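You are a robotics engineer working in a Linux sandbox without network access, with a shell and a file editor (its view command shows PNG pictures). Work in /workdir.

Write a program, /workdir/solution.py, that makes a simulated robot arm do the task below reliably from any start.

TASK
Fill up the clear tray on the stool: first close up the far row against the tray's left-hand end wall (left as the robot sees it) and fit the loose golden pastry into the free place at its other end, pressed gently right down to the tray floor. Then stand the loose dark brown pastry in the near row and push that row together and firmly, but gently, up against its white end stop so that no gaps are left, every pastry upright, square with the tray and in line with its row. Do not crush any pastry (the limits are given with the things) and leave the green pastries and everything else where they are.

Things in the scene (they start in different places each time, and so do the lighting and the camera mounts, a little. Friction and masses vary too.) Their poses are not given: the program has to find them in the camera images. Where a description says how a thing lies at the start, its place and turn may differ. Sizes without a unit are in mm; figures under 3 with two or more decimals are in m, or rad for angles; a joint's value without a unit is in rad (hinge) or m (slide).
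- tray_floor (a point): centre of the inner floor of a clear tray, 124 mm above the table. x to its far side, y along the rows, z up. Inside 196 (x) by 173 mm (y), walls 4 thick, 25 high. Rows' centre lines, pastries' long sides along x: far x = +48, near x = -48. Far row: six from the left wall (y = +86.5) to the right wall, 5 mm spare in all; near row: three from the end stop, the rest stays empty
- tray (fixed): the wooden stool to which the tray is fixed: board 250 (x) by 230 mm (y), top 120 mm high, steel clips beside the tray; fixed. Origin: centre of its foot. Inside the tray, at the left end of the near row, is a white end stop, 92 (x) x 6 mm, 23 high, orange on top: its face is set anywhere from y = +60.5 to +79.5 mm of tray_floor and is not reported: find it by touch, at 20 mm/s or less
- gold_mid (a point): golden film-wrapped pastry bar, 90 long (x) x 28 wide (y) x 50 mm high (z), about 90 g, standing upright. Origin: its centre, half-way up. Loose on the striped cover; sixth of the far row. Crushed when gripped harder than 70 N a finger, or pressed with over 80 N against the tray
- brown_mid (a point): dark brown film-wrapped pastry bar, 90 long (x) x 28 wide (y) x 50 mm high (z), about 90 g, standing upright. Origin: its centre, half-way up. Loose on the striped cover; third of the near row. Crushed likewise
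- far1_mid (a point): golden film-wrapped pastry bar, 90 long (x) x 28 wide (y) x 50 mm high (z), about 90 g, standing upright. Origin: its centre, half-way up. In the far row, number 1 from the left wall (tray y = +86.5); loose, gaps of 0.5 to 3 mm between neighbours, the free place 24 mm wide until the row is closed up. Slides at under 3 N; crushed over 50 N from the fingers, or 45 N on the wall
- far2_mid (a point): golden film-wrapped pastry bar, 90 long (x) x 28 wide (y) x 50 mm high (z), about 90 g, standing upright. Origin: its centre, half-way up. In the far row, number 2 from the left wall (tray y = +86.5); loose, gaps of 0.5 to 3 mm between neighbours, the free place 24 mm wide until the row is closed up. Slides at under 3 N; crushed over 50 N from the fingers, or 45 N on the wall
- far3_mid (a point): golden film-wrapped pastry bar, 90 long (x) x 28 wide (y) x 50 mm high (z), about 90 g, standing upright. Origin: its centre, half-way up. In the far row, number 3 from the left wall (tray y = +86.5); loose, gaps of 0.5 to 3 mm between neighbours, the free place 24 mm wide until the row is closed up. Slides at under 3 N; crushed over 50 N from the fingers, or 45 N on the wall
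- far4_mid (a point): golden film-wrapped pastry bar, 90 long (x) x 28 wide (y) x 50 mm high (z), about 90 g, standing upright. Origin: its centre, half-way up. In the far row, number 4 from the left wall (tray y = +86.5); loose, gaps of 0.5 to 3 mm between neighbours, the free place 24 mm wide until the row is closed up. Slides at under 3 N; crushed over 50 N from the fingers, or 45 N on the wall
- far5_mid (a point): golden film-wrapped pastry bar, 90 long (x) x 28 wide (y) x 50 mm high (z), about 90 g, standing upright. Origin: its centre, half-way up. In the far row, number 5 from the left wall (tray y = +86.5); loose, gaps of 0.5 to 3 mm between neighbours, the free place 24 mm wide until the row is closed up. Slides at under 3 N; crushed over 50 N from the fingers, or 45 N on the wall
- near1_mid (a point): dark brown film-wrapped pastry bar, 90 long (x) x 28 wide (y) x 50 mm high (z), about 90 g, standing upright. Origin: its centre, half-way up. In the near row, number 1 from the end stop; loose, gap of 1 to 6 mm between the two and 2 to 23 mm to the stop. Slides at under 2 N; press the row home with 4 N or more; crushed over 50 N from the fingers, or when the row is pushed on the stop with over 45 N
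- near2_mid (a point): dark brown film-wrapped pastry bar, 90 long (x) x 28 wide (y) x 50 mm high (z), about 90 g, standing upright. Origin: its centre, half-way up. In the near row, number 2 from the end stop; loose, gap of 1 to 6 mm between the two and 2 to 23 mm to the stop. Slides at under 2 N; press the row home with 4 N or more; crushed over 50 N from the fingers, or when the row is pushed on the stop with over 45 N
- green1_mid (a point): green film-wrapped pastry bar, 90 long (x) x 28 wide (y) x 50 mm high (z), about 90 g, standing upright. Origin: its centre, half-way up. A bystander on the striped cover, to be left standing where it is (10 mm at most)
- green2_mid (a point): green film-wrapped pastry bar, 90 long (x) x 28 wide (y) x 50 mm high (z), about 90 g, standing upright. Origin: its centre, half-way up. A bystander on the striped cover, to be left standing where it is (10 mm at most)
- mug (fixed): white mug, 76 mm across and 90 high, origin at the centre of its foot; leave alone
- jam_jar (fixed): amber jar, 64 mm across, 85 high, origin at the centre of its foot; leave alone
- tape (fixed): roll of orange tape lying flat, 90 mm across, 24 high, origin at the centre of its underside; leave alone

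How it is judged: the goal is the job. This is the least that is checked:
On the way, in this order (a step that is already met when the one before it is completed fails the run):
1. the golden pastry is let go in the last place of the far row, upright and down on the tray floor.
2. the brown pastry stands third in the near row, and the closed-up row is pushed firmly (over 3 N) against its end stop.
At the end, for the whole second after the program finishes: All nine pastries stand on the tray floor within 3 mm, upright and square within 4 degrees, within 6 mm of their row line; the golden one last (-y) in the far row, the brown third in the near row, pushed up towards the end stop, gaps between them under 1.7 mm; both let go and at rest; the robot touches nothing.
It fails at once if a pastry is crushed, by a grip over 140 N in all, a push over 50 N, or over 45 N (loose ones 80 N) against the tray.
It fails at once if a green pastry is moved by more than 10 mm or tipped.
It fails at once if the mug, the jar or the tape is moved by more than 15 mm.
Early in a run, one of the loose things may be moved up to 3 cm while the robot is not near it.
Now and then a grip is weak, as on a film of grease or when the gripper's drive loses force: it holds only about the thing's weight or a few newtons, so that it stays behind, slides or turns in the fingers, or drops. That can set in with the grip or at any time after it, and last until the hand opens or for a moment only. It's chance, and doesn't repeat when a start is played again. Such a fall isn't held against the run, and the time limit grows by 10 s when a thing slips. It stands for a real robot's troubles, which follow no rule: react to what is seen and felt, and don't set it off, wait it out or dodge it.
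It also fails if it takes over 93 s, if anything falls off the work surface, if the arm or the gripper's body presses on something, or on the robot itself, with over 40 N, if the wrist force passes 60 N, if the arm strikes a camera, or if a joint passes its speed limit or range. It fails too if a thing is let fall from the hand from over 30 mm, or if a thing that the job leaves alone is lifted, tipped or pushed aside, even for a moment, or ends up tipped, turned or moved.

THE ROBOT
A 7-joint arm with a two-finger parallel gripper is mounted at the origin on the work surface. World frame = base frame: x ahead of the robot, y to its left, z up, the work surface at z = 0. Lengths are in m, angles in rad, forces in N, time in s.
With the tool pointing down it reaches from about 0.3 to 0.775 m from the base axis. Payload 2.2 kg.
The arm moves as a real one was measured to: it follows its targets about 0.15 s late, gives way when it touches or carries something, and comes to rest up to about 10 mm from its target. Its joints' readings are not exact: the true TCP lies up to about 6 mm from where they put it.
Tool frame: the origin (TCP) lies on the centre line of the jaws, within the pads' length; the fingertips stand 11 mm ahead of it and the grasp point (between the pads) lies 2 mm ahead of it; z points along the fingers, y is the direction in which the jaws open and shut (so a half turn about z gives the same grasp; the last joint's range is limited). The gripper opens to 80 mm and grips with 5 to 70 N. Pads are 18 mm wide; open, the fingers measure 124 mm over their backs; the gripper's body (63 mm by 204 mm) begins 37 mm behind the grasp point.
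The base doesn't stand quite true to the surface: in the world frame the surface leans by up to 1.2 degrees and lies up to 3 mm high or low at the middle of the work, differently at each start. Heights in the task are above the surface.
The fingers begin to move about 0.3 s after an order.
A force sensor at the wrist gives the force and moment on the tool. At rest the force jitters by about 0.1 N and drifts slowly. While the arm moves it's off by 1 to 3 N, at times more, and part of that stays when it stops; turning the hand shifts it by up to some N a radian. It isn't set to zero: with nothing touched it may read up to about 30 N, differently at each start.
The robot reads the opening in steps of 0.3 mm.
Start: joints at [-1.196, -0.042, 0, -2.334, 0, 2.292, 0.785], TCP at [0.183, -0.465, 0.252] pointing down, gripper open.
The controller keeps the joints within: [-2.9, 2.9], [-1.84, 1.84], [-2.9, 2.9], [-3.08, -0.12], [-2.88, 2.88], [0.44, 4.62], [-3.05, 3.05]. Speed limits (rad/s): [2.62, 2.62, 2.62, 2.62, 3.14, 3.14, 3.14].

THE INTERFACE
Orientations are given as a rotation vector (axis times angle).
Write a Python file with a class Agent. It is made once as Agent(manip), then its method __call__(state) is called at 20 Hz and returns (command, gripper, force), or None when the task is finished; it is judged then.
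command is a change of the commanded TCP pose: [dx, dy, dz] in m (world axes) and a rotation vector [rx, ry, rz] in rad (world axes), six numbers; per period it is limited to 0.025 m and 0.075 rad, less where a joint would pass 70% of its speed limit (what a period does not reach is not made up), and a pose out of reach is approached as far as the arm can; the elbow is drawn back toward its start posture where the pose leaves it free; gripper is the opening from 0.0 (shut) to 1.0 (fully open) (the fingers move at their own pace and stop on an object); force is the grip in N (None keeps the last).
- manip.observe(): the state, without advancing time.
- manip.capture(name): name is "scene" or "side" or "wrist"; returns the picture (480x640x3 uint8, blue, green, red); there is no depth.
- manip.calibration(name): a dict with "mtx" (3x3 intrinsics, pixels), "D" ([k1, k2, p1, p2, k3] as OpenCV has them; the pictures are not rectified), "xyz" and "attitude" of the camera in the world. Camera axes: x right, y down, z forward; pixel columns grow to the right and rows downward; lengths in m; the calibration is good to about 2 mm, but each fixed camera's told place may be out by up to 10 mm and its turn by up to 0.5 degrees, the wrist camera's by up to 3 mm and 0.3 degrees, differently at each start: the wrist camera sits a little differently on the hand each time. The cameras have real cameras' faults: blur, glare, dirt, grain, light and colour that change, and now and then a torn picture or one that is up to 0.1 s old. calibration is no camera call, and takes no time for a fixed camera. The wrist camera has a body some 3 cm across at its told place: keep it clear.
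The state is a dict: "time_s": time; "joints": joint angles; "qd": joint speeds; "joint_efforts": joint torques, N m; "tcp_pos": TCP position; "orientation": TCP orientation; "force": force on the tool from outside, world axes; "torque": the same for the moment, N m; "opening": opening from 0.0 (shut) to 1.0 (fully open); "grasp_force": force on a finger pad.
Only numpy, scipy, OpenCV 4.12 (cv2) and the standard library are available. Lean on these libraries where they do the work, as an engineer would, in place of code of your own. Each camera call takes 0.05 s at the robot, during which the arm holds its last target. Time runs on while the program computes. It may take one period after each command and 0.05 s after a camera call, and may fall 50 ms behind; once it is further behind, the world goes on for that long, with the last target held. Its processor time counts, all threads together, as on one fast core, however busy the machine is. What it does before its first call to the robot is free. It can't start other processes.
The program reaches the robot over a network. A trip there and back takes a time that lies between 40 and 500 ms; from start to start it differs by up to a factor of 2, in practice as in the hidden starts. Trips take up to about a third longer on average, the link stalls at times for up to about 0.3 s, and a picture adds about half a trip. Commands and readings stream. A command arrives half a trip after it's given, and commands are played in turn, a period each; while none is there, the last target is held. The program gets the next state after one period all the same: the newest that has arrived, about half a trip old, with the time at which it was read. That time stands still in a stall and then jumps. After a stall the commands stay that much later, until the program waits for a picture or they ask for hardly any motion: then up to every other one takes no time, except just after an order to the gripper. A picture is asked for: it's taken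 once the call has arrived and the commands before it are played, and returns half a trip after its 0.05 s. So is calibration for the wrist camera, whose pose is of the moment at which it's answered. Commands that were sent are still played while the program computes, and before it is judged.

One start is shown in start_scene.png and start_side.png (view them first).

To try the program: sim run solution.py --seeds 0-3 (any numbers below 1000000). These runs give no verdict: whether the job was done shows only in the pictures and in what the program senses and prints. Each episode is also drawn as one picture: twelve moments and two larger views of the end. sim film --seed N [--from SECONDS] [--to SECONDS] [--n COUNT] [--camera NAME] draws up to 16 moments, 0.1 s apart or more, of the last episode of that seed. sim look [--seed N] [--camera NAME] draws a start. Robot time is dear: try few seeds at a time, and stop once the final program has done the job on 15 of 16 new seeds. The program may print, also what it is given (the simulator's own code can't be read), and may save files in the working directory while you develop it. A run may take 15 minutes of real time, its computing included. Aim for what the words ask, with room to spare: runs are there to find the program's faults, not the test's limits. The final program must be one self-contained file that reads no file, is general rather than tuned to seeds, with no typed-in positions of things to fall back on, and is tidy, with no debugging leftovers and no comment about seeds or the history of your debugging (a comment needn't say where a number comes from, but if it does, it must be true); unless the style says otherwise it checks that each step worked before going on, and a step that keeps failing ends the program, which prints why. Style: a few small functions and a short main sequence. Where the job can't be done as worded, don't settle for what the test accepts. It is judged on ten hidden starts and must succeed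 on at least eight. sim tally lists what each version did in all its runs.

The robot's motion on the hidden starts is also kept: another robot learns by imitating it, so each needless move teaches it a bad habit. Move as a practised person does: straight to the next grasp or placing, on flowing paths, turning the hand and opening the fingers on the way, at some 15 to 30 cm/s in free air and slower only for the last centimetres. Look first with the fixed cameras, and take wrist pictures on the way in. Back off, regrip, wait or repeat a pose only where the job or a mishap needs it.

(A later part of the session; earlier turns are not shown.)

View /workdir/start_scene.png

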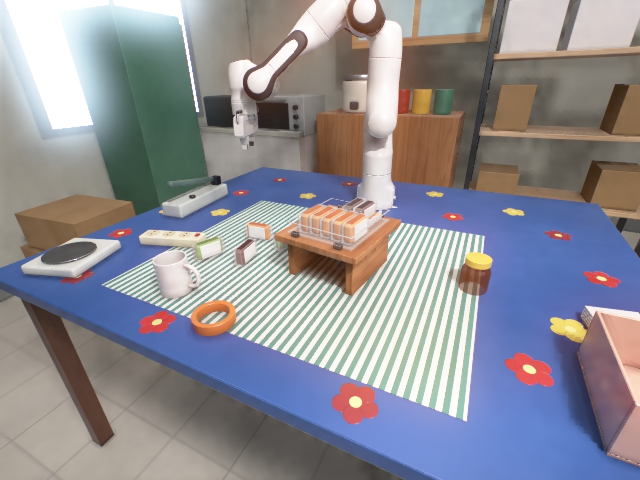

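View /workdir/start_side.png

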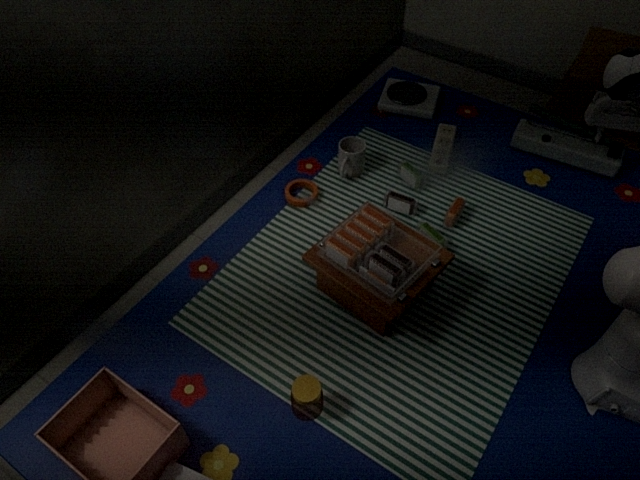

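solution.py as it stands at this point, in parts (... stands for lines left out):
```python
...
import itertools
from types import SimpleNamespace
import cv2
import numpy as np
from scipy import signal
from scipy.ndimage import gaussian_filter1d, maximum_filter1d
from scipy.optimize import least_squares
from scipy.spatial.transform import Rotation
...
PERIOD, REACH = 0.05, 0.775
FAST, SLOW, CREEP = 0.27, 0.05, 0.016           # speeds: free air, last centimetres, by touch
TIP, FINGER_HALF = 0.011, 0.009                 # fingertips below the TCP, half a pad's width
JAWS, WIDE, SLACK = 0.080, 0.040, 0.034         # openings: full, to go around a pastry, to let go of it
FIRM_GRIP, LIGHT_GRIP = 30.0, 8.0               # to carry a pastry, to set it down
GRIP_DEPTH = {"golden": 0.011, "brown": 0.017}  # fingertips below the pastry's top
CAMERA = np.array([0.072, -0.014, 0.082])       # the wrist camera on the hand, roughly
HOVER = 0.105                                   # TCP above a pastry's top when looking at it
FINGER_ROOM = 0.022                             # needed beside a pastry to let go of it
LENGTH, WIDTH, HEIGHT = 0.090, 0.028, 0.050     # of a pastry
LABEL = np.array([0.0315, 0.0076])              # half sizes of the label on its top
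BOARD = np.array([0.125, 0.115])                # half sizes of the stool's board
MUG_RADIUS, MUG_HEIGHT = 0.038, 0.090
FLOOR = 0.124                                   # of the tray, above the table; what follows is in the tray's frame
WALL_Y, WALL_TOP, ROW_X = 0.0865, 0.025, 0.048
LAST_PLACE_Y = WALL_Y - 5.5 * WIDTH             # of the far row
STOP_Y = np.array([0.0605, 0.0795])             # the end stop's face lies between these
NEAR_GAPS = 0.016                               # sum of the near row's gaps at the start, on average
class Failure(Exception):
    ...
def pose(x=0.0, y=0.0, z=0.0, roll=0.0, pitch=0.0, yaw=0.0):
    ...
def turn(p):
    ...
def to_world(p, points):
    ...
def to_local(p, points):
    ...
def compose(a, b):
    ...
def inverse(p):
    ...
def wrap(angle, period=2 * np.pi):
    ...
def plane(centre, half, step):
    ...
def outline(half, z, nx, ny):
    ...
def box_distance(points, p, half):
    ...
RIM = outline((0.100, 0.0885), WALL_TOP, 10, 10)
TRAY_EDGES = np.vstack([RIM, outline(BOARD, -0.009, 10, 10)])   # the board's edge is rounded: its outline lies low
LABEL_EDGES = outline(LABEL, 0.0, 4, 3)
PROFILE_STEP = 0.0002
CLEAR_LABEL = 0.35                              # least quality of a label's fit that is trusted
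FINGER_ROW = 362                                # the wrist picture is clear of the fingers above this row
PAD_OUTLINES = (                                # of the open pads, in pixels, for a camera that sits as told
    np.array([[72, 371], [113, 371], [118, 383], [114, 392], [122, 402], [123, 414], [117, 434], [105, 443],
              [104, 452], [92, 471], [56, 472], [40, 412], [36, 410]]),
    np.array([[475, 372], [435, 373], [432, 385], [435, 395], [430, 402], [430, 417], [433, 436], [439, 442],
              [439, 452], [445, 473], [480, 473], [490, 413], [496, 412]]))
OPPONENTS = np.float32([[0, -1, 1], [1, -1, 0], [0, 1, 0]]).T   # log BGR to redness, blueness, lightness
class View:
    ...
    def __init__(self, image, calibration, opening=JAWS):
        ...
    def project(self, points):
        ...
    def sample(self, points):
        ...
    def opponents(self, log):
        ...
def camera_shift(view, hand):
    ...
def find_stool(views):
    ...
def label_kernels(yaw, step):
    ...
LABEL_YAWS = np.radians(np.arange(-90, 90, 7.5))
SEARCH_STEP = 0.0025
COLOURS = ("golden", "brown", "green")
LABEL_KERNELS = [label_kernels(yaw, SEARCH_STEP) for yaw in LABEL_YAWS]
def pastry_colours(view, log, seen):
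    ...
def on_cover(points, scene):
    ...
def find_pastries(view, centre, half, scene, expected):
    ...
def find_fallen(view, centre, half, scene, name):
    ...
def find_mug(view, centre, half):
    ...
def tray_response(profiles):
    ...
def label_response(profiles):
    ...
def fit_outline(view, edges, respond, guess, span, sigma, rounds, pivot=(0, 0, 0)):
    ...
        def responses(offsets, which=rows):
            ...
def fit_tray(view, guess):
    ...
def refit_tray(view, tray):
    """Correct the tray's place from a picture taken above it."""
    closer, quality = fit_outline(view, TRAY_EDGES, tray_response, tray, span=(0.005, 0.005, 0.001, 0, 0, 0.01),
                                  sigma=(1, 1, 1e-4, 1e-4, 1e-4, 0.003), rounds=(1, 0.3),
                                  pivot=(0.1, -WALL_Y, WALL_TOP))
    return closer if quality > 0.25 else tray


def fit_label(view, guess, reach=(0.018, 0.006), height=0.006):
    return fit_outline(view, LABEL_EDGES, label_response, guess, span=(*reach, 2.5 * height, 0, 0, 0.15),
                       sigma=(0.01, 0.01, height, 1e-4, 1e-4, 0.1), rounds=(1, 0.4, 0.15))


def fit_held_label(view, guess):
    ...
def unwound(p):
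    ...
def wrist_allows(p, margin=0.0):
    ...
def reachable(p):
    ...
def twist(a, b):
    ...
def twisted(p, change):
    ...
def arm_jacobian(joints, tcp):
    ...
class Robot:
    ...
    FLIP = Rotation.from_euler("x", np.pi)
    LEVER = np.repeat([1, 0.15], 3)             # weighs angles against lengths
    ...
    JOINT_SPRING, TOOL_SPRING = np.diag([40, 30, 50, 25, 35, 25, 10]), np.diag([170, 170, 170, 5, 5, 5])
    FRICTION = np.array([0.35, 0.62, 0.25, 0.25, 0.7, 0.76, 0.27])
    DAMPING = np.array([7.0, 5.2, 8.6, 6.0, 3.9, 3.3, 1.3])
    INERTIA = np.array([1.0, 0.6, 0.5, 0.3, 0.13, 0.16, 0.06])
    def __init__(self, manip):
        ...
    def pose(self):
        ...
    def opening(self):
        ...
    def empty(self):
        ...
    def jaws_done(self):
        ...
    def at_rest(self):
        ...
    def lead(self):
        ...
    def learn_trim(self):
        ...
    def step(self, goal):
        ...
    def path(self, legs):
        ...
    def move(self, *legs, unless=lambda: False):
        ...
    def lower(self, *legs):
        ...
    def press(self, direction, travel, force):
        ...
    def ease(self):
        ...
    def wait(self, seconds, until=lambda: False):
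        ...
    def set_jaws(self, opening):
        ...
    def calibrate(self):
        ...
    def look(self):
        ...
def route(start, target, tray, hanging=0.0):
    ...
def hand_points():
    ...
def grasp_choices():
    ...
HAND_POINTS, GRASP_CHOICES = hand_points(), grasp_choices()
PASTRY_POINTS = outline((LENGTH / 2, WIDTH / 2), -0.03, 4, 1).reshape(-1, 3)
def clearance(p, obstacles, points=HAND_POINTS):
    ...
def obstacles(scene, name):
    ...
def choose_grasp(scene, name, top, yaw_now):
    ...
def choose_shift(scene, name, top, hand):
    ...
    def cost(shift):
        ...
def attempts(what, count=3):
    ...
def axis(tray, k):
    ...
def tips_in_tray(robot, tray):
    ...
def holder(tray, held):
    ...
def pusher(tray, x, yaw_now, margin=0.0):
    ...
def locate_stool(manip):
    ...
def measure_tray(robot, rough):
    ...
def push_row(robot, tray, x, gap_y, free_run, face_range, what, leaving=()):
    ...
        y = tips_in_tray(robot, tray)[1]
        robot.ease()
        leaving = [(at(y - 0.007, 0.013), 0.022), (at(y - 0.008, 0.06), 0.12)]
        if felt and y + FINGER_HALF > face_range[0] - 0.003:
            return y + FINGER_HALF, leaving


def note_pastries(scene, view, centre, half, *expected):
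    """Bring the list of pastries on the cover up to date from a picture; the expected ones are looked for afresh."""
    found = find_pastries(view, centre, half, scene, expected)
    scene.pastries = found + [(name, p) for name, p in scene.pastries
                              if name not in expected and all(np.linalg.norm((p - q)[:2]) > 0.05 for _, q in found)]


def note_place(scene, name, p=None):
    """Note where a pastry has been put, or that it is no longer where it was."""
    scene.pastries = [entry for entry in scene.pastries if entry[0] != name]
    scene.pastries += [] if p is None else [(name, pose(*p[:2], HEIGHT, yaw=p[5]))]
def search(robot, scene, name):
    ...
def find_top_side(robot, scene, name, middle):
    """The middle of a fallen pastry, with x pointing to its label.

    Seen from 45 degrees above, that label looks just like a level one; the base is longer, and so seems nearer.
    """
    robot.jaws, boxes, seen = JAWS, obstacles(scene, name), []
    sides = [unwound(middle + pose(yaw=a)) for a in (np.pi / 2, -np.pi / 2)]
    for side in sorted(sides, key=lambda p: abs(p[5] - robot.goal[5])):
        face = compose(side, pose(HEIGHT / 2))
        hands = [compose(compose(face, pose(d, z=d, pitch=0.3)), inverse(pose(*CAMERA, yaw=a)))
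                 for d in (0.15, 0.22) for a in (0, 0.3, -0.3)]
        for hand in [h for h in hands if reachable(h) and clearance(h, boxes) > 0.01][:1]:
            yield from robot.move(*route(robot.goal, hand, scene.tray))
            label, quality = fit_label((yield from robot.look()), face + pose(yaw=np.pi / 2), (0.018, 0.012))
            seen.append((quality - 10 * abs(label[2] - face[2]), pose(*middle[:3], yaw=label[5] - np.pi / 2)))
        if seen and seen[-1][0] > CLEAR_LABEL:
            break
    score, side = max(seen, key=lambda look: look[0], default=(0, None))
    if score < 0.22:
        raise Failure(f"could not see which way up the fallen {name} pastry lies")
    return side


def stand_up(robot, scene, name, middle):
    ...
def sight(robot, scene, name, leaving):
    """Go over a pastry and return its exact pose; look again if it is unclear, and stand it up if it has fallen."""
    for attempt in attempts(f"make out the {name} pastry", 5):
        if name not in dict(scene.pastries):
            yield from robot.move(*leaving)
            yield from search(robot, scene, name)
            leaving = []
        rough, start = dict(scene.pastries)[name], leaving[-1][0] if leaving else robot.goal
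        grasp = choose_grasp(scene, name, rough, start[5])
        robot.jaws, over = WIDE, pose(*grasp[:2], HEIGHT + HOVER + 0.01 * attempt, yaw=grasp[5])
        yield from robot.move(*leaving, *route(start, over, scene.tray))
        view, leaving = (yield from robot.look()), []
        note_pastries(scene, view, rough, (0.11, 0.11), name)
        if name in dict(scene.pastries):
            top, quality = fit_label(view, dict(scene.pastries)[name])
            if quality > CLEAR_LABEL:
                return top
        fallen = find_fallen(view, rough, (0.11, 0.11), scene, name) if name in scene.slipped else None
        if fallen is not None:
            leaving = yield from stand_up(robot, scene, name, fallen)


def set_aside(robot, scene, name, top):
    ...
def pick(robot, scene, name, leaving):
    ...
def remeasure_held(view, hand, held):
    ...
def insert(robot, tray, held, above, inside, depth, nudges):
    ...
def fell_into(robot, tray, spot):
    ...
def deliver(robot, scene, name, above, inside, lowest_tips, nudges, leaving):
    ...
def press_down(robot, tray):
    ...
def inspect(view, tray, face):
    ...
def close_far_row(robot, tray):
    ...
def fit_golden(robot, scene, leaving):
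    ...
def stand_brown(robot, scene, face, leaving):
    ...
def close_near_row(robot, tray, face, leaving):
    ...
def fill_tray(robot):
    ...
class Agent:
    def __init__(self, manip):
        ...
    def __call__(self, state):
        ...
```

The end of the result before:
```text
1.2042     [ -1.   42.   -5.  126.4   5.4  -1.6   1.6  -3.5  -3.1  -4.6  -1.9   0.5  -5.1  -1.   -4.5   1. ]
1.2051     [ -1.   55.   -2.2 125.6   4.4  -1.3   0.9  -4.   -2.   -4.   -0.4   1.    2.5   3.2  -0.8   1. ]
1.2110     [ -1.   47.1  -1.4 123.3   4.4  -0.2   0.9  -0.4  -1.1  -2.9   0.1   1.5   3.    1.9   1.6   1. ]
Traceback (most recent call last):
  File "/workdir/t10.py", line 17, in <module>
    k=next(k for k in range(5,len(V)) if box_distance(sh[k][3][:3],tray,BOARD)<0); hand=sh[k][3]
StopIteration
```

```bash
cd /workdir && sed -i 's/^LOGS=.*/KEYS=[k for k in KEYS if k not in ("1.2299_487","1.2152_611","1.2277_697","1.2308_701","1.2343_524","1.2397_628","1.2443_620","1.2459_518")]+["1.2152","1.2277","1.2308","1.2343","1.2397","1.2443","1.2459"]; LOGS={k:load(k) for k in KEYS}/' t10.py; python3 t10.py "[(0,0),(0,-8.7)]" v
```

```text
1.2042     [ -1.   42.   -5.  126.4   5.4  -1.6   1.6  -3.5  -3.1  -4.6  -1.9   0.5  -5.1  -1.   -4.5   1. ]
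1.2051     [ -1.   55.   -2.2 125.6   4.4  -1.3   0.9  -4.   -2.   -4.   -0.4   1.    2.5   3.2  -0.8   1. ]
1.2110     [ -1.   47.1  -1.4 123.3   4.4  -0.2   0.9  -0.4  -1.1  -2.9   0.1   1.5   3.    1.9   1.6   1. ]
1.2154_454 [ -1.   53.4  -0.2 126.1   4.5  -0.8   0.5  -3.    0.4  -5.9  -1.8  -0.1  -7.7  -4.8  -7.8   1. ]
1.2167     [ -1.   43.6   7.1 124.9   4.3  -2.2   0.3   1.3  -0.8  -3.9   1.6   5.    4.7   4.3   5.6   1. ]
1.2170     [ -1.   48.2  -8.9 127.9   4.8  -2.4   1.4  -1.3  -0.7  -2.3   0.2   0.7   2.6   2.7   1.4   1. ]
1.2179     [ -1.   43.5   1.3 131.3   3.7  -2.8   1.2  -1.1   0.2  -6.7  -2.1  -0.5 -17.1 -17.4 -18.5   1. ]
1.2217     [ -1.   47.8  -0.2 130.4   4.5  -1.5   0.4  -1.3   1.9  -6.8  -1.6   0.6   1.    3.9   2.6   1. ]
1.2250     [ -1.   51.5  -6.7 130.3   4.5  -1.    1.   -4.   -1.   -2.4   0.4   1.2   4.5   4.9   0.9   1. ]
1.2265     [  1.   56.7  -8.1 130.    3.2  -0.5  -0.1  -2.5   2.   -4.7  -1.8  -0.7 -17.1 -13.5 -16.1   1. ]
1.2298     [ -1.   51.5  -4.1 128.6   4.7  -1.2   1.7  -0.9  -5.7   0.    1.4  -3.3   1.5   1.5   0.6   1. ]
1.2311     [ -1.   49.4  -9.9 125.5   4.3  -0.7   1.2   0.1   2.2  -1.5  -0.4   0.4   2.5   4.3   4.4   1. ]
1.2421     [ -1.   47.5  -6.4 122.5   3.6  -2.   -0.7  -1.6  -1.3  -0.7  -1.4   0.1   3.2   4.1   2.5   1. ]
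1.2445     [ -1.   50.7  -3.  127.1   4.8  -0.8   1.3  -2.9   3.3  -2.1  -1.5   0.3   0.9   2.4  -0.4   1. ]
1.2461     [ -1.   47.1   1.4 126.8   4.4  -0.4   0.9  -2.3  -0.9  -4.4   2.8  -0.8   4.5   4.6   2.3   1. ]
1.2499     [ -1.   47.9  -2.2 127.6   3.9   0.1   0.1  -4.7  -2.4  -3.2  -0.5  -0.9   4.2   5.5   0.8   1. ]
1.2559     [ -1.   44.3  -5.5 127.2   4.7  -1.    0.6  -0.   -2.    0.4   2.5   4.3  -0.6  -0.7  -0.7   1. ]
1.2152     [ -1.   43.5  -0.7 127.2   4.3  -0.8   1.2  -2.2   0.7  -7.1   0.1  -0.2  -3.5  -0.1  -2.4   1. ]
1.2277     [ -1.   52.1  -9.7 129.8   4.5  -0.4   0.5  -1.6  -2.2  -1.4  -1.1   0.3  -2.9   0.2  -1.5   1. ]
1.2308     [ -1.   49.2   1.8 130.3   4.6  -0.4   1.3  -5.   -3.1  -4.3  -0.8   0.   -4.5   0.4  -4.6   1. ]
1.2343     [ -1.   47.2  -6.1 123.7   4.7  -1.2   1.9  -3.7  -0.   -1.1  -1.5   1.2   0.9   5.    1.3   1. ]
1.2397     [ -1.   51.   -8.2 129.4   5.5  -0.2   1.8  -2.5   1.3  -5.9   0.6   0.6  -1.6   1.9  -0.6   1. ]
1.2443     [ -1.   46.4   2.2 131.    4.6   0.    1.    0.2   0.8  -1.8  -0.1   1.1  -1.2   0.6   0.8   1. ]
1.2459     [ -1.   47.  -10.2 126.3   4.5   0.2   1.1  -2.9   0.2  -2.6  -0.7   1.4   0.4   4.3   1.4   1. ]
0 0 side q roll z face t2x t2y hx hz dplane farx fary gx g-pred g-predhover
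1 [  1.   56.7  -8.1 130.    3.2  -0.5  -0.1  -2.5   2.   -4.7  -1.8  -0.7 -17.1 -13.5 -16.1   1. ]
   [0. 0. 0. 0. 0. 0. 0. 0. 0. 0. 0. 0. 0. 0. 0. 0.]
23 [ -1.   47.8  -3.  127.2   4.5  -0.8   1.   -2.2  -0.8  -2.9  -0.4   0.5   0.9   2.4   0.8   1. ]
   [0.  4.3 5.1 2.4 0.2 0.7 0.6 1.8 1.8 2.2 1.5 0.9 3.4 2.8 2.3 0. ]
1.2042     [ -1.   41.2  -1.9 128.2   1.4  -4.7  -1.8  -1.9  -4.9  -2.7  -1.9  -0.2  -4.5  -2.4  -4.2   1. ]
1.2051     [ -1.   55.1   1.1 127.7   0.3  -4.1  -2.8  -2.2  -3.6  -2.6  -0.8   0.7   2.    0.8  -1.4   1. ]
1.2110     [ -1.   46.4   2.8 124.9   0.2  -3.4  -3.8   1.5  -2.7  -0.2   0.    0.5   2.8  -0.2   1.3   1. ]
1.2154_454 [ -1.   53.3   0.5 127.6   0.5  -4.   -3.8  -1.2  -1.6  -3.9  -1.6  -0.   -7.6  -6.6  -7.9   1. ]
1.2167     [ -1.   40.    4.3 120.4   0.1   0.    0.    2.9  -2.7   2.8   6.6   1.1   9.4  13.8  16.7   1. ]
1.2170     [ -1.   48.3  -5.3 129.5   0.9  -5.5  -2.3   0.5  -2.1  -0.6   0.4  -0.3   2.6   0.9   1.4   1. ]
1.2179     [ -1.   42.9   0.6 133.2  -0.3  -5.8  -2.4   0.8  -1.1  -6.1  -5.6  -6.  -17.2 -19.6 -18.8   1. ]
1.2217     [ -1.   48.5   1.  132.1   0.5  -5.   -3.5   0.2  -0.2  -5.   -1.5   0.5   1.2   2.4   2.6   1. ]
1.2250     [ -1.   51.8  -2.4 132.4   0.3  -4.   -3.   -2.9  -3.1  -0.4  -0.1   1.    4.    3.2   0.3   1. ]
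1.2265     [  1.   55.2 -10.6 131.6   7.7  -3.9   4.3  -1.3  -0.3  -4.   -2.3  -0.5 -17.1 -15.3 -16.5   1. ]
1.2298     [ -1.   52.5   0.5 130.2   0.6  -3.7  -2.4   0.7  -7.1   3.8   1.4  -4.2   1.4   0.5   1.3   1. ]
1.2311     [ -1.   50.2  -5.8 127.    0.3  -4.2  -2.6   1.7   0.4   1.8  -0.4   0.3   2.8   2.8   4.6   1. ]
1.2421     [ -1.   47.4  -1.9 124.1  -0.6  -5.2  -5.1  -0.1  -3.2   2.7  -1.7   0.4   3.2   2.6   2.5   1. ]
1.2445     [ -1.   50.7   1.2 128.9   0.7  -4.   -2.7  -1.5   1.1   0.6  -1.7   0.4   0.7   0.5  -1.    1. ]
1.2461     [ -1.   45.7   0.4 128.7   0.3  -3.6  -2.8  -0.6  -2.8  -3.9   2.6  -2.2   4.1   2.3   1.7   1. ]
1.2499     [ -1.   47.3   3.1 129.2  -0.2  -3.2  -4.   -3.1  -4.   -0.9  -0.7  -0.9   4.2   3.9   0.7   1. ]
1.2559     [ -1.   44.8  -2.2 128.6   0.7  -5.1  -3.3   1.5  -3.7   2.8   2.8   3.1  -0.5  -3.   -1.5   1. ]
1.2152     [ -1.   41.8   2.7 128.7   0.3  -4.   -2.8  -0.7  -1.7  -4.5  -0.1   0.2  -3.6  -1.9  -2.6   1. ]
1.2277     [ -1.   50.8  -4.  131.5   0.4  -4.1  -3.9  -0.   -3.8   0.8  -1.1   0.3  -2.7  -1.5  -1.5   1. ]
1.2308     [ -1.   47.9   2.  131.9   0.5  -3.8  -2.6  -3.6  -5.3  -2.8  -0.8  -0.4  -4.6  -1.6  -5.2   1. ]
1.2343     [ -1.   47.8  -1.1 125.4   0.5  -5.   -2.3  -1.7  -1.3   1.8  -1.4   1.4   1.1   3.1   1.3   1. ]
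1.2397     [ -1.   51.3  -2.5 131.6   1.4  -3.3  -2.3  -0.9  -0.6  -3.9   0.6   0.7  -1.1   0.7  -0.2   1. ]
1.2443     [ -1.   44.8  -0.3 132.5   0.8  -3.3  -3.    1.9  -0.8  -1.6  -0.2  -6.4  -1.2  -0.9   1.    1. ]
1.2459     [ -1.   47.3  -4.9 127.9   0.3  -3.1  -3.5  -1.5  -1.9   1.   -0.7  -3.5   0.6   3.    1.5   1. ]
0 -8.7 side q roll z face t2x t2y hx hz dplane farx fary gx g-pred g-predhover
1 [  1.   55.2 -10.6 131.6   7.7  -3.9   4.3  -1.3  -0.3  -4.   -2.3  -0.5 -17.1 -15.3 -16.5   1. ]
   [0. 0. 0. 0. 0. 0. 0. 0. 0. 0. 0. 0. 0. 0. 0. 0.]
23 [ -1.   47.8   0.4 128.7   0.4  -4.   -2.8  -0.6  -2.7  -0.6  -0.7   0.3   1.1   0.7   0.7   1. ]
   [0.  4.4 3.4 2.5 0.3 1.  0.7 1.8 1.7 3.5 1.2 0.9 3.3 3.2 2.5 0. ]
```

```bash
cd /workdir && sim film --seed 202 --from 19.0 --to 21.7 --n 6 --camera wrist; ls -t pics | head -3
```

```text
picture: /workdir/pics/part_7_202.png
part_7_202.png
a.png
film_90_203.png
```

View /workdir/pics/part_7_202.png

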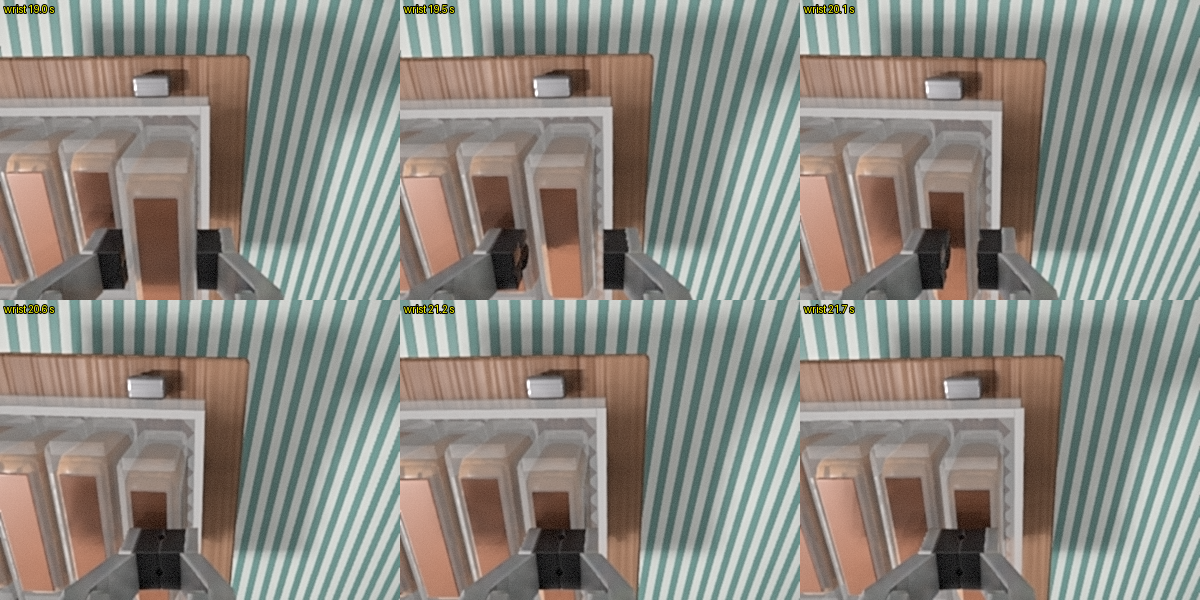

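```bash
cd /workdir && sim film --seed 202 --from 19.2 --to 19.7 --n 6 --camera wrist; python3 - <<'E'
import cv2,glob,os,numpy as np
f=max(glob.glob('pics/part_*'),key=os.path.getmtime); im=cv2.imread(f); print(im.shape)
t=[im[r*300+90:r*300+300,c*400+50:c*400+230] for r in (0,1) for c in range(3)]
cv2.imwrite('pics/a.png',cv2.resize(np.vstack([np.hstack(t[:3]),np.hstack(t[3:])]),None,fx=3,fy=3,interpolation=cv2.INTER_CUBIC))
E
```

View /workdir/pics/a.png

```text
picture: /workdir/pics/part_8_202.png
(600, 1200, 3)
```

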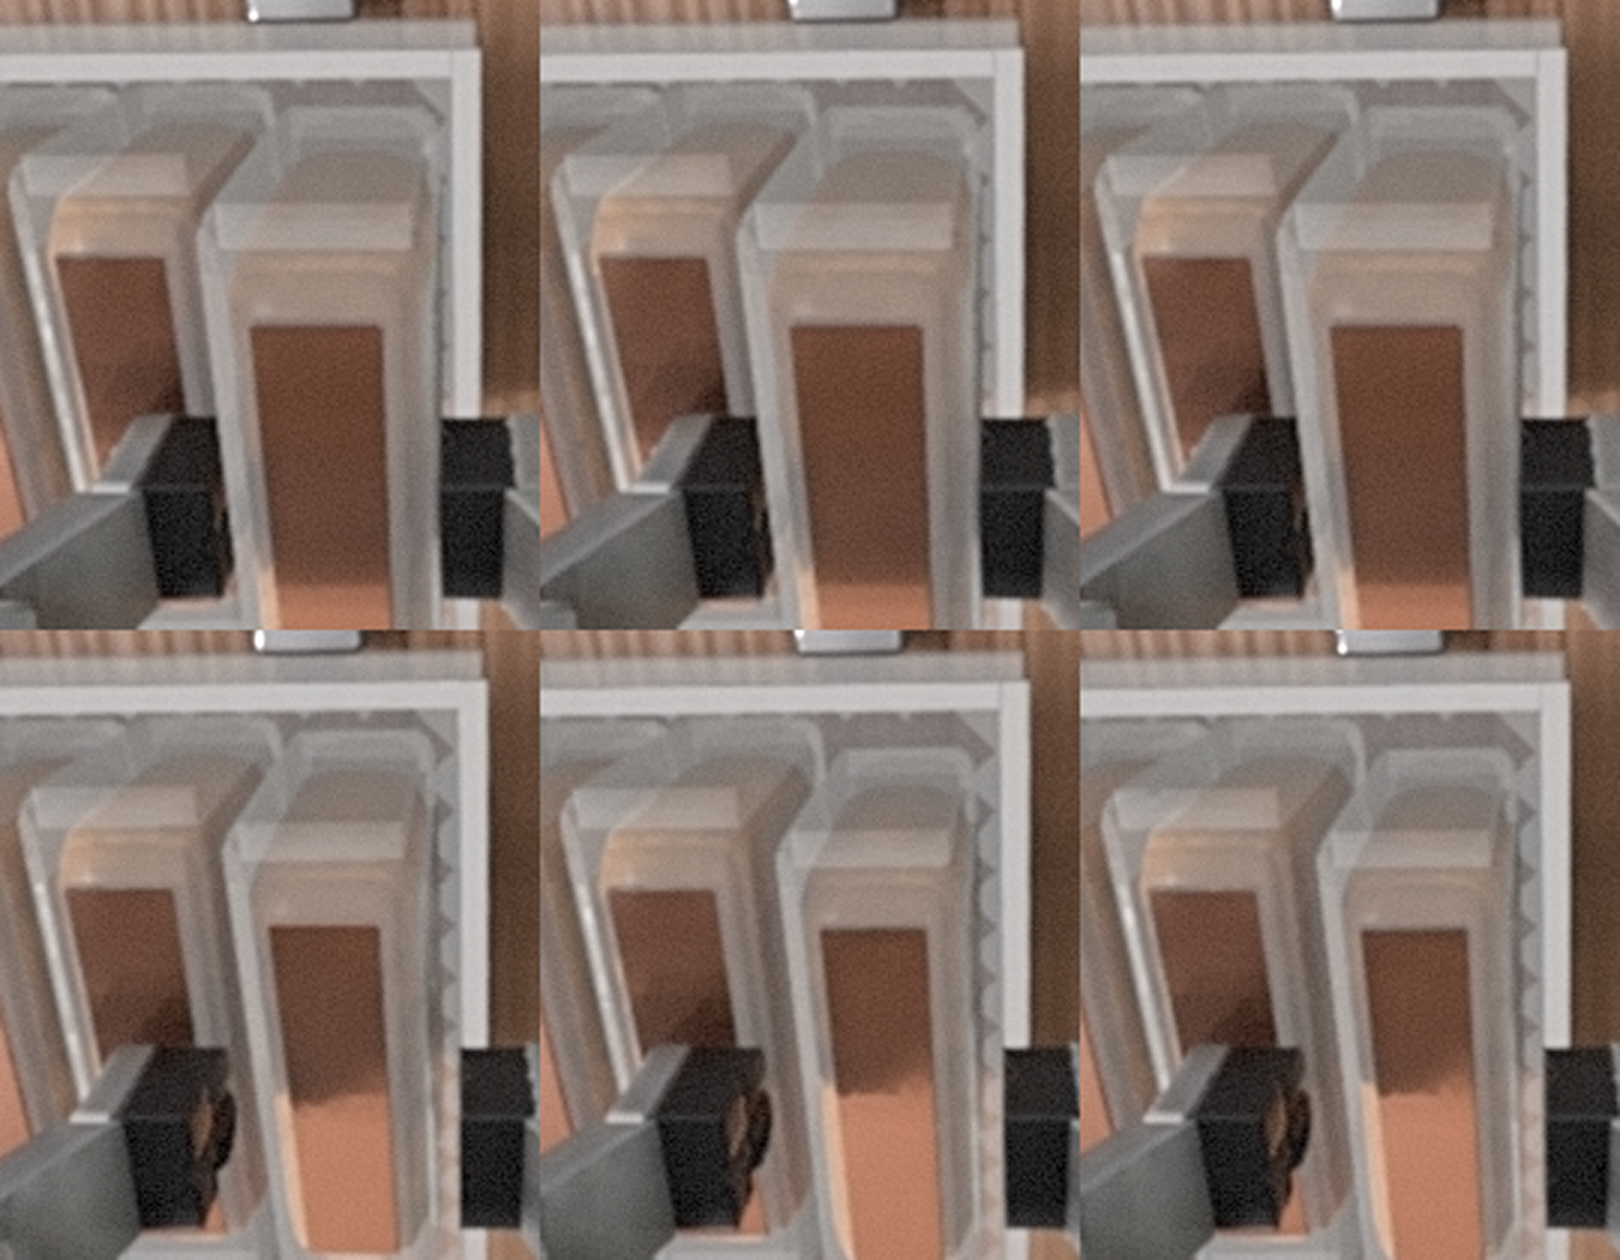

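```bash
cd /workdir && cp solution.py v11.py && python3 - <<'E'
s=open('solution.py').read()
def rep(a,b):
    global s
    assert s.count(a)==1,a
    s=s.replace(a,b)
rep('''def note_pastries(scene, view, centre, half, *expected):
    """Bring the list of pastries on the cover up to date from a picture; the expected ones are looked for afresh."""
    found = find_pastries(view, centre, half, scene, expected)
    scene.pastries = found + [(name, p) for name, p in scene.pastries
                              if name not in expected and all(np.linalg.norm((p - q)[:2]) > 0.05 for _, q in found)]
''','''def standing(tray, p):
    """The pose of a pastry that stands at this place on the table, which leans as the tray does."""
    top = to_world(tray, to_local(tray, p[:3]) * [1, 1, 0] + [0, 0, HEIGHT - FLOOR])
    return pose(*p[:2], top[2] - 0.002, yaw=p[5])


def note_pastries(scene, view, centre, half, *expected):
    """Bring the list of pastries on the cover up to date from a picture; the expected ones are looked for afresh."""
    known, rated = [entry for entry in scene.pastries if entry[0] not in expected], []
    for name, p in known + find_pastries(view, centre, half, scene, expected):
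        exact, quality = fit_label(view, standing(scene.tray, p), (0.018, 0.018), 0.001)
        rated.append((quality, name, exact) if quality > 0.3 else (0, name, p))
    scene.pastries = []
    for _, name, p in sorted(rated, key=lambda entry: -entry[0]):
        if all(other != name or np.linalg.norm((p - q)[:2]) > 0.045 for other, q in scene.pastries):
            scene.pastries.insert(0, (name, p))
''')
rep('''fit_label(view, dict(scene.pastries)[name])''','''fit_label(view, standing(scene.tray, dict(scene.pastries)[name]))''')
rep('reach=(0.018, 0.006), height=0.006)','reach=(0.018, 0.006), height=0.003)')
rep('face + pose(yaw=np.pi / 2), (0.018, 0.012))','face + pose(yaw=np.pi / 2), (0.018, 0.012), 0.006)')
open('solution.py','w').write(s)
E
cat > t11.py <<'E'
from t7 import *
np.set_printoptions(precision=0,suppress=True,linewidth=200)
KEYS=[k for k in KEYS if k not in ("1.2152_611","1.2277_697","1.2308_701","1.2343_524","1.2397_628","1.2443_620","1.2459_518")]+["1.2152","1.2277","1.2308","1.2343","1.2397","1.2443","1.2459"]
out=[]
for key in KEYS:
    log,sh=load(key); V=[View(*s[:3]) for s in sh]
    t0=find_stool(V[:2]); tray,q=fit_tray(V[4],t0)
    sc=SimpleNamespace(tray=tray,pastries=[],slipped=set(),mug=find_mug(V[3],(0.6,-0.23),(.28,.26)))
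    note_pastries(sc,V[3],(.53,-.23),(.25,.27),'golden','brown'); name='golden'
    for k,v in enumerate(V[5:],5):
        hand=sh[k][3]
        if box_distance(hand[:3],tray,BOARD)<0:
            if name=='golden': note_place(sc,name)
            name='brown'; continue
        if name not in dict(sc.pastries): continue
        t=time.time(); note_pastries(sc,v,dict(sc.pastries)[name],(.11,.11),name); t=time.time()-t
        if name not in dict(sc.pastries): print(key,k,'none'); continue
        g=standing(tray,dict(sc.pastries)[name]); p,q=fit_label(v,g); p6,q6=fit_label(v,pose(*g[:2],.05,yaw=g[5]),height=.006)
        print(key,k,name,'dz %.1f q %.2f old dz %.1f q %.2f'%((p-g)[2]*1e3,q,(p6-g)[2]*1e3,q6),'%.0fms'%(t*1e3),[n[:2] for n,_ in sc.pastries])
        im=cv2.convertScaleAbs(sh[k][0],alpha=130/sh[k][0].mean())
        for n,p in sc.pastries:
            for e in outline((.045,.014),0,1,1): a,b=v.project(to_world(p,e)).astype(int); cv2.line(im,tuple(a),tuple(b),{'golden':(0,255,255),'brown':(255,0,0),'green':(0,0,255)}[n],2)
        cv2.putText(im,key,(5,30),0,1,(0,0,0),2); out.append(cv2.resize(im,(280,210),interpolation=cv2.INTER_AREA))
cv2.imwrite('pics/a.png',grid(out,7))
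E
python3 t11.py
```

View /workdir/pics/a.png

```text
1.2042 5 golden dz -2.5 q 0.59 old dz -2.6 q 0.59 99ms ['br', 'gr', 'gr', 'go']
1.2042 7 brown dz -4.5 q 0.70 old dz -4.8 q 0.70 131ms ['gr', 'gr', 'br']
1.2051 5 golden dz -2.1 q 0.48 old dz -2.2 q 0.48 105ms ['gr', 'gr', 'br', 'go']
1.2051 7 brown dz -4.0 q 0.62 old dz -4.7 q 0.61 99ms ['gr', 'gr', 'br']
1.2051 8 brown dz -5.2 q 0.51 old dz -5.7 q 0.53 112ms ['gr', 'gr', 'br']
1.2051 9 brown dz -5.0 q 0.42 old dz -5.2 q 0.46 112ms ['gr', 'br', 'gr']
1.2110 5 golden dz -0.7 q 0.61 old dz -0.8 q 0.61 100ms ['gr', 'br', 'gr', 'go']
1.2110 7 brown dz -0.5 q 0.51 old dz -0.6 q 0.52 94ms ['gr', 'gr', 'br']
1.2110 8 brown dz 0.2 q 0.60 old dz 0.2 q 0.60 97ms ['gr', 'gr', 'br']
1.2154_454 5 golden dz -3.7 q 0.49 old dz -4.0 q 0.49 106ms ['br', 'gr', 'gr', 'go']
1.2154_454 7 brown dz -1.4 q 0.58 old dz -1.4 q 0.58 100ms ['gr', 'gr', 'br']
1.2167 5 golden dz -1.8 q 0.48 old dz -2.0 q 0.48 100ms ['gr', 'gr', 'br', 'go']
1.2167 7 brown dz -0.2 q 0.65 old dz -0.1 q 0.65 112ms ['gr', 'gr', 'br']
1.2167 8 brown dz -1.1 q 0.66 old dz -1.2 q 0.66 100ms ['gr', 'gr', 'br']
1.2170 5 golden dz 0.1 q 0.47 old dz -0.5 q 0.47 124ms ['gr', 'gr', 'go', 'br']
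1.2170 7 brown dz 2.2 q 0.68 old dz 2.2 q 0.68 98ms ['gr', 'gr', 'br']
1.2179 5 golden dz -4.3 q 0.47 old dz -4.7 q 0.46 103ms ['gr', 'gr', 'go', 'br']
1.2179 7 brown dz -3.6 q 0.67 old dz -3.9 q 0.66 96ms ['gr', 'gr', 'br']
1.2217 5 golden dz -4.4 q 0.52 old dz -4.8 q 0.51 98ms ['br', 'gr', 'gr', 'go']
1.2217 7 brown dz -3.9 q 0.68 old dz -4.4 q 0.68 111ms ['gr', 'gr', 'br']
1.2217 8 brown dz -2.1 q 0.47 old dz -12.4 q 0.57 117ms ['gr', 'gr', 'br']
1.2217 9 brown dz -3.6 q 0.67 old dz -4.0 q 0.67 111ms ['gr', 'gr', 'br']
1.2250 5 golden dz -0.3 q 0.48 old dz -0.3 q 0.48 99ms ['gr', 'gr', 'br', 'go']
1.2250 7 brown dz -0.5 q 0.69 old dz -0.6 q 0.69 130ms ['gr', 'gr', 'br']
1.2265 5 golden dz -2.3 q 0.47 old dz -2.8 q 0.46 130ms ['br', 'gr', 'go', 'gr']
1.2265 7 brown dz -1.0 q 0.71 old dz -1.1 q 0.71 93ms ['gr', 'gr', 'br']
1.2298 5 golden dz 1.7 q 0.52 old dz 2.2 q 0.51 119ms ['br', 'gr', 'gr', 'go']
1.2298 7 brown dz 2.4 q 0.45 old dz 5.5 q 0.46 112ms ['gr', 'br', 'gr']
1.2299_487 5 golden dz -2.1 q 0.43 old dz -2.4 q 0.43 112ms ['gr', 'gr', 'br', 'go']
1.2299_487 6 golden dz 0.8 q 0.41 old dz -13.2 q 0.43 126ms ['br', 'gr', 'gr', 'go']
1.2299_487 7 golden dz 0.5 q 0.44 old dz 0.6 q 0.44 127ms ['gr', 'br', 'gr', 'go']
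1.2299_487 8 golden dz 0.8 q 0.42 old dz 0.5 q 0.42 127ms ['br', 'gr', 'gr', 'go']
1.2311 5 golden dz 0.6 q 0.44 old dz 0.6 q 0.44 115ms ['gr', 'gr', 'br', 'go']
1.2311 7 brown dz 4.2 q 0.57 old dz 4.6 q 0.57 96ms ['gr', 'gr', 'br']
1.2421 5 golden dz 1.2 q 0.49 old dz 1.3 q 0.49 133ms ['gr', 'br', 'gr', 'go']
1.2421 7 brown dz 1.8 q 0.62 old dz 1.6 q 0.62 94ms ['gr', 'gr', 'br']
1.2445 5 golden dz -0.0 q 0.55 old dz -0.1 q 0.55 136ms ['gr', 'gr', 'go', 'br']
1.2445 7 brown dz 1.9 q 0.66 old dz 2.0 q 0.66 101ms ['gr', 'gr', 'br']
1.2461 5 golden dz -2.1 q 0.48 old dz -2.5 q 0.48 120ms ['gr', 'br', 'gr', 'go']
1.2461 7 brown dz -1.0 q 0.64 old dz -1.1 q 0.64 94ms ['gr', 'gr', 'br']
1.2461 8 brown dz -0.0 q 0.63 old dz -0.1 q 0.63 91ms ['gr', 'gr', 'br']
1.2499 5 golden dz -0.9 q 0.52 old dz -1.2 q 0.52 122ms ['gr', 'br', 'gr', 'go']
1.2499 7 brown dz -5.8 q 0.50 old dz -6.3 q 0.53 103ms ['gr', 'br', 'gr']
1.2559 5 golden dz 2.3 q 0.49 old dz 2.6 q 0.49 121ms ['br', 'gr', 'go', 'gr']
1.2559 7 brown dz 0.6 q 0.49 old dz 1.2 q 0.49 119ms ['go', 'gr', 'gr', 'br']
1.2152 5 golden dz -4.6 q 0.46 old dz -5.1 q 0.45 112ms ['br', 'go', 'gr']
1.2152 7 brown dz -2.3 q 0.44 old dz -2.8 q 0.44 87ms ['gr', 'br']
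1.2277 5 golden dz 0.9 q 0.49 old dz 0.6 q 0.48 101ms ['gr', 'gr', 'br', 'go']
1.2277 7 brown dz -0.5 q 0.52 old dz -0.3 q 0.51 110ms ['gr', 'br', 'gr']
1.2308 5 golden dz -1.7 q 0.51 old dz -2.2 q 0.51 134ms ['br', 'gr', 'gr', 'go']
1.2308 7 brown dz -3.0 q 0.68 old dz -3.2 q 0.69 95ms ['gr', 'gr', 'br']
1.2343 5 golden dz 1.1 q 0.50 old dz 0.9 q 0.51 119ms ['gr', 'gr', 'go', 'br']
1.2343 7 brown dz 0.3 q 0.65 old dz 0.4 q 0.65 94ms ['gr', 'gr', 'br']
1.2397 5 golden dz -3.6 q 0.45 old dz -3.8 q 0.45 112ms ['gr', 'br', 'go', 'gr']
1.2397 7 brown dz -3.0 q 0.69 old dz -3.3 q 0.68 100ms ['gr', 'gr', 'br']
1.2443 5 golden dz 0.4 q 0.50 old dz 0.2 q 0.50 115ms ['br', 'gr', 'gr', 'go']
1.2443 7 brown dz -2.0 q 0.51 old dz -2.1 q 0.50 92ms ['gr', 'gr', 'br']
1.2459 5 golden dz -0.7 q 0.53 old dz -0.7 q 0.53 116ms ['gr', 'br', 'go', 'gr']
1.2459 7 brown dz 0.9 q 0.60 old dz 0.8 q 0.60 94ms ['gr', 'gr', 'br']
```

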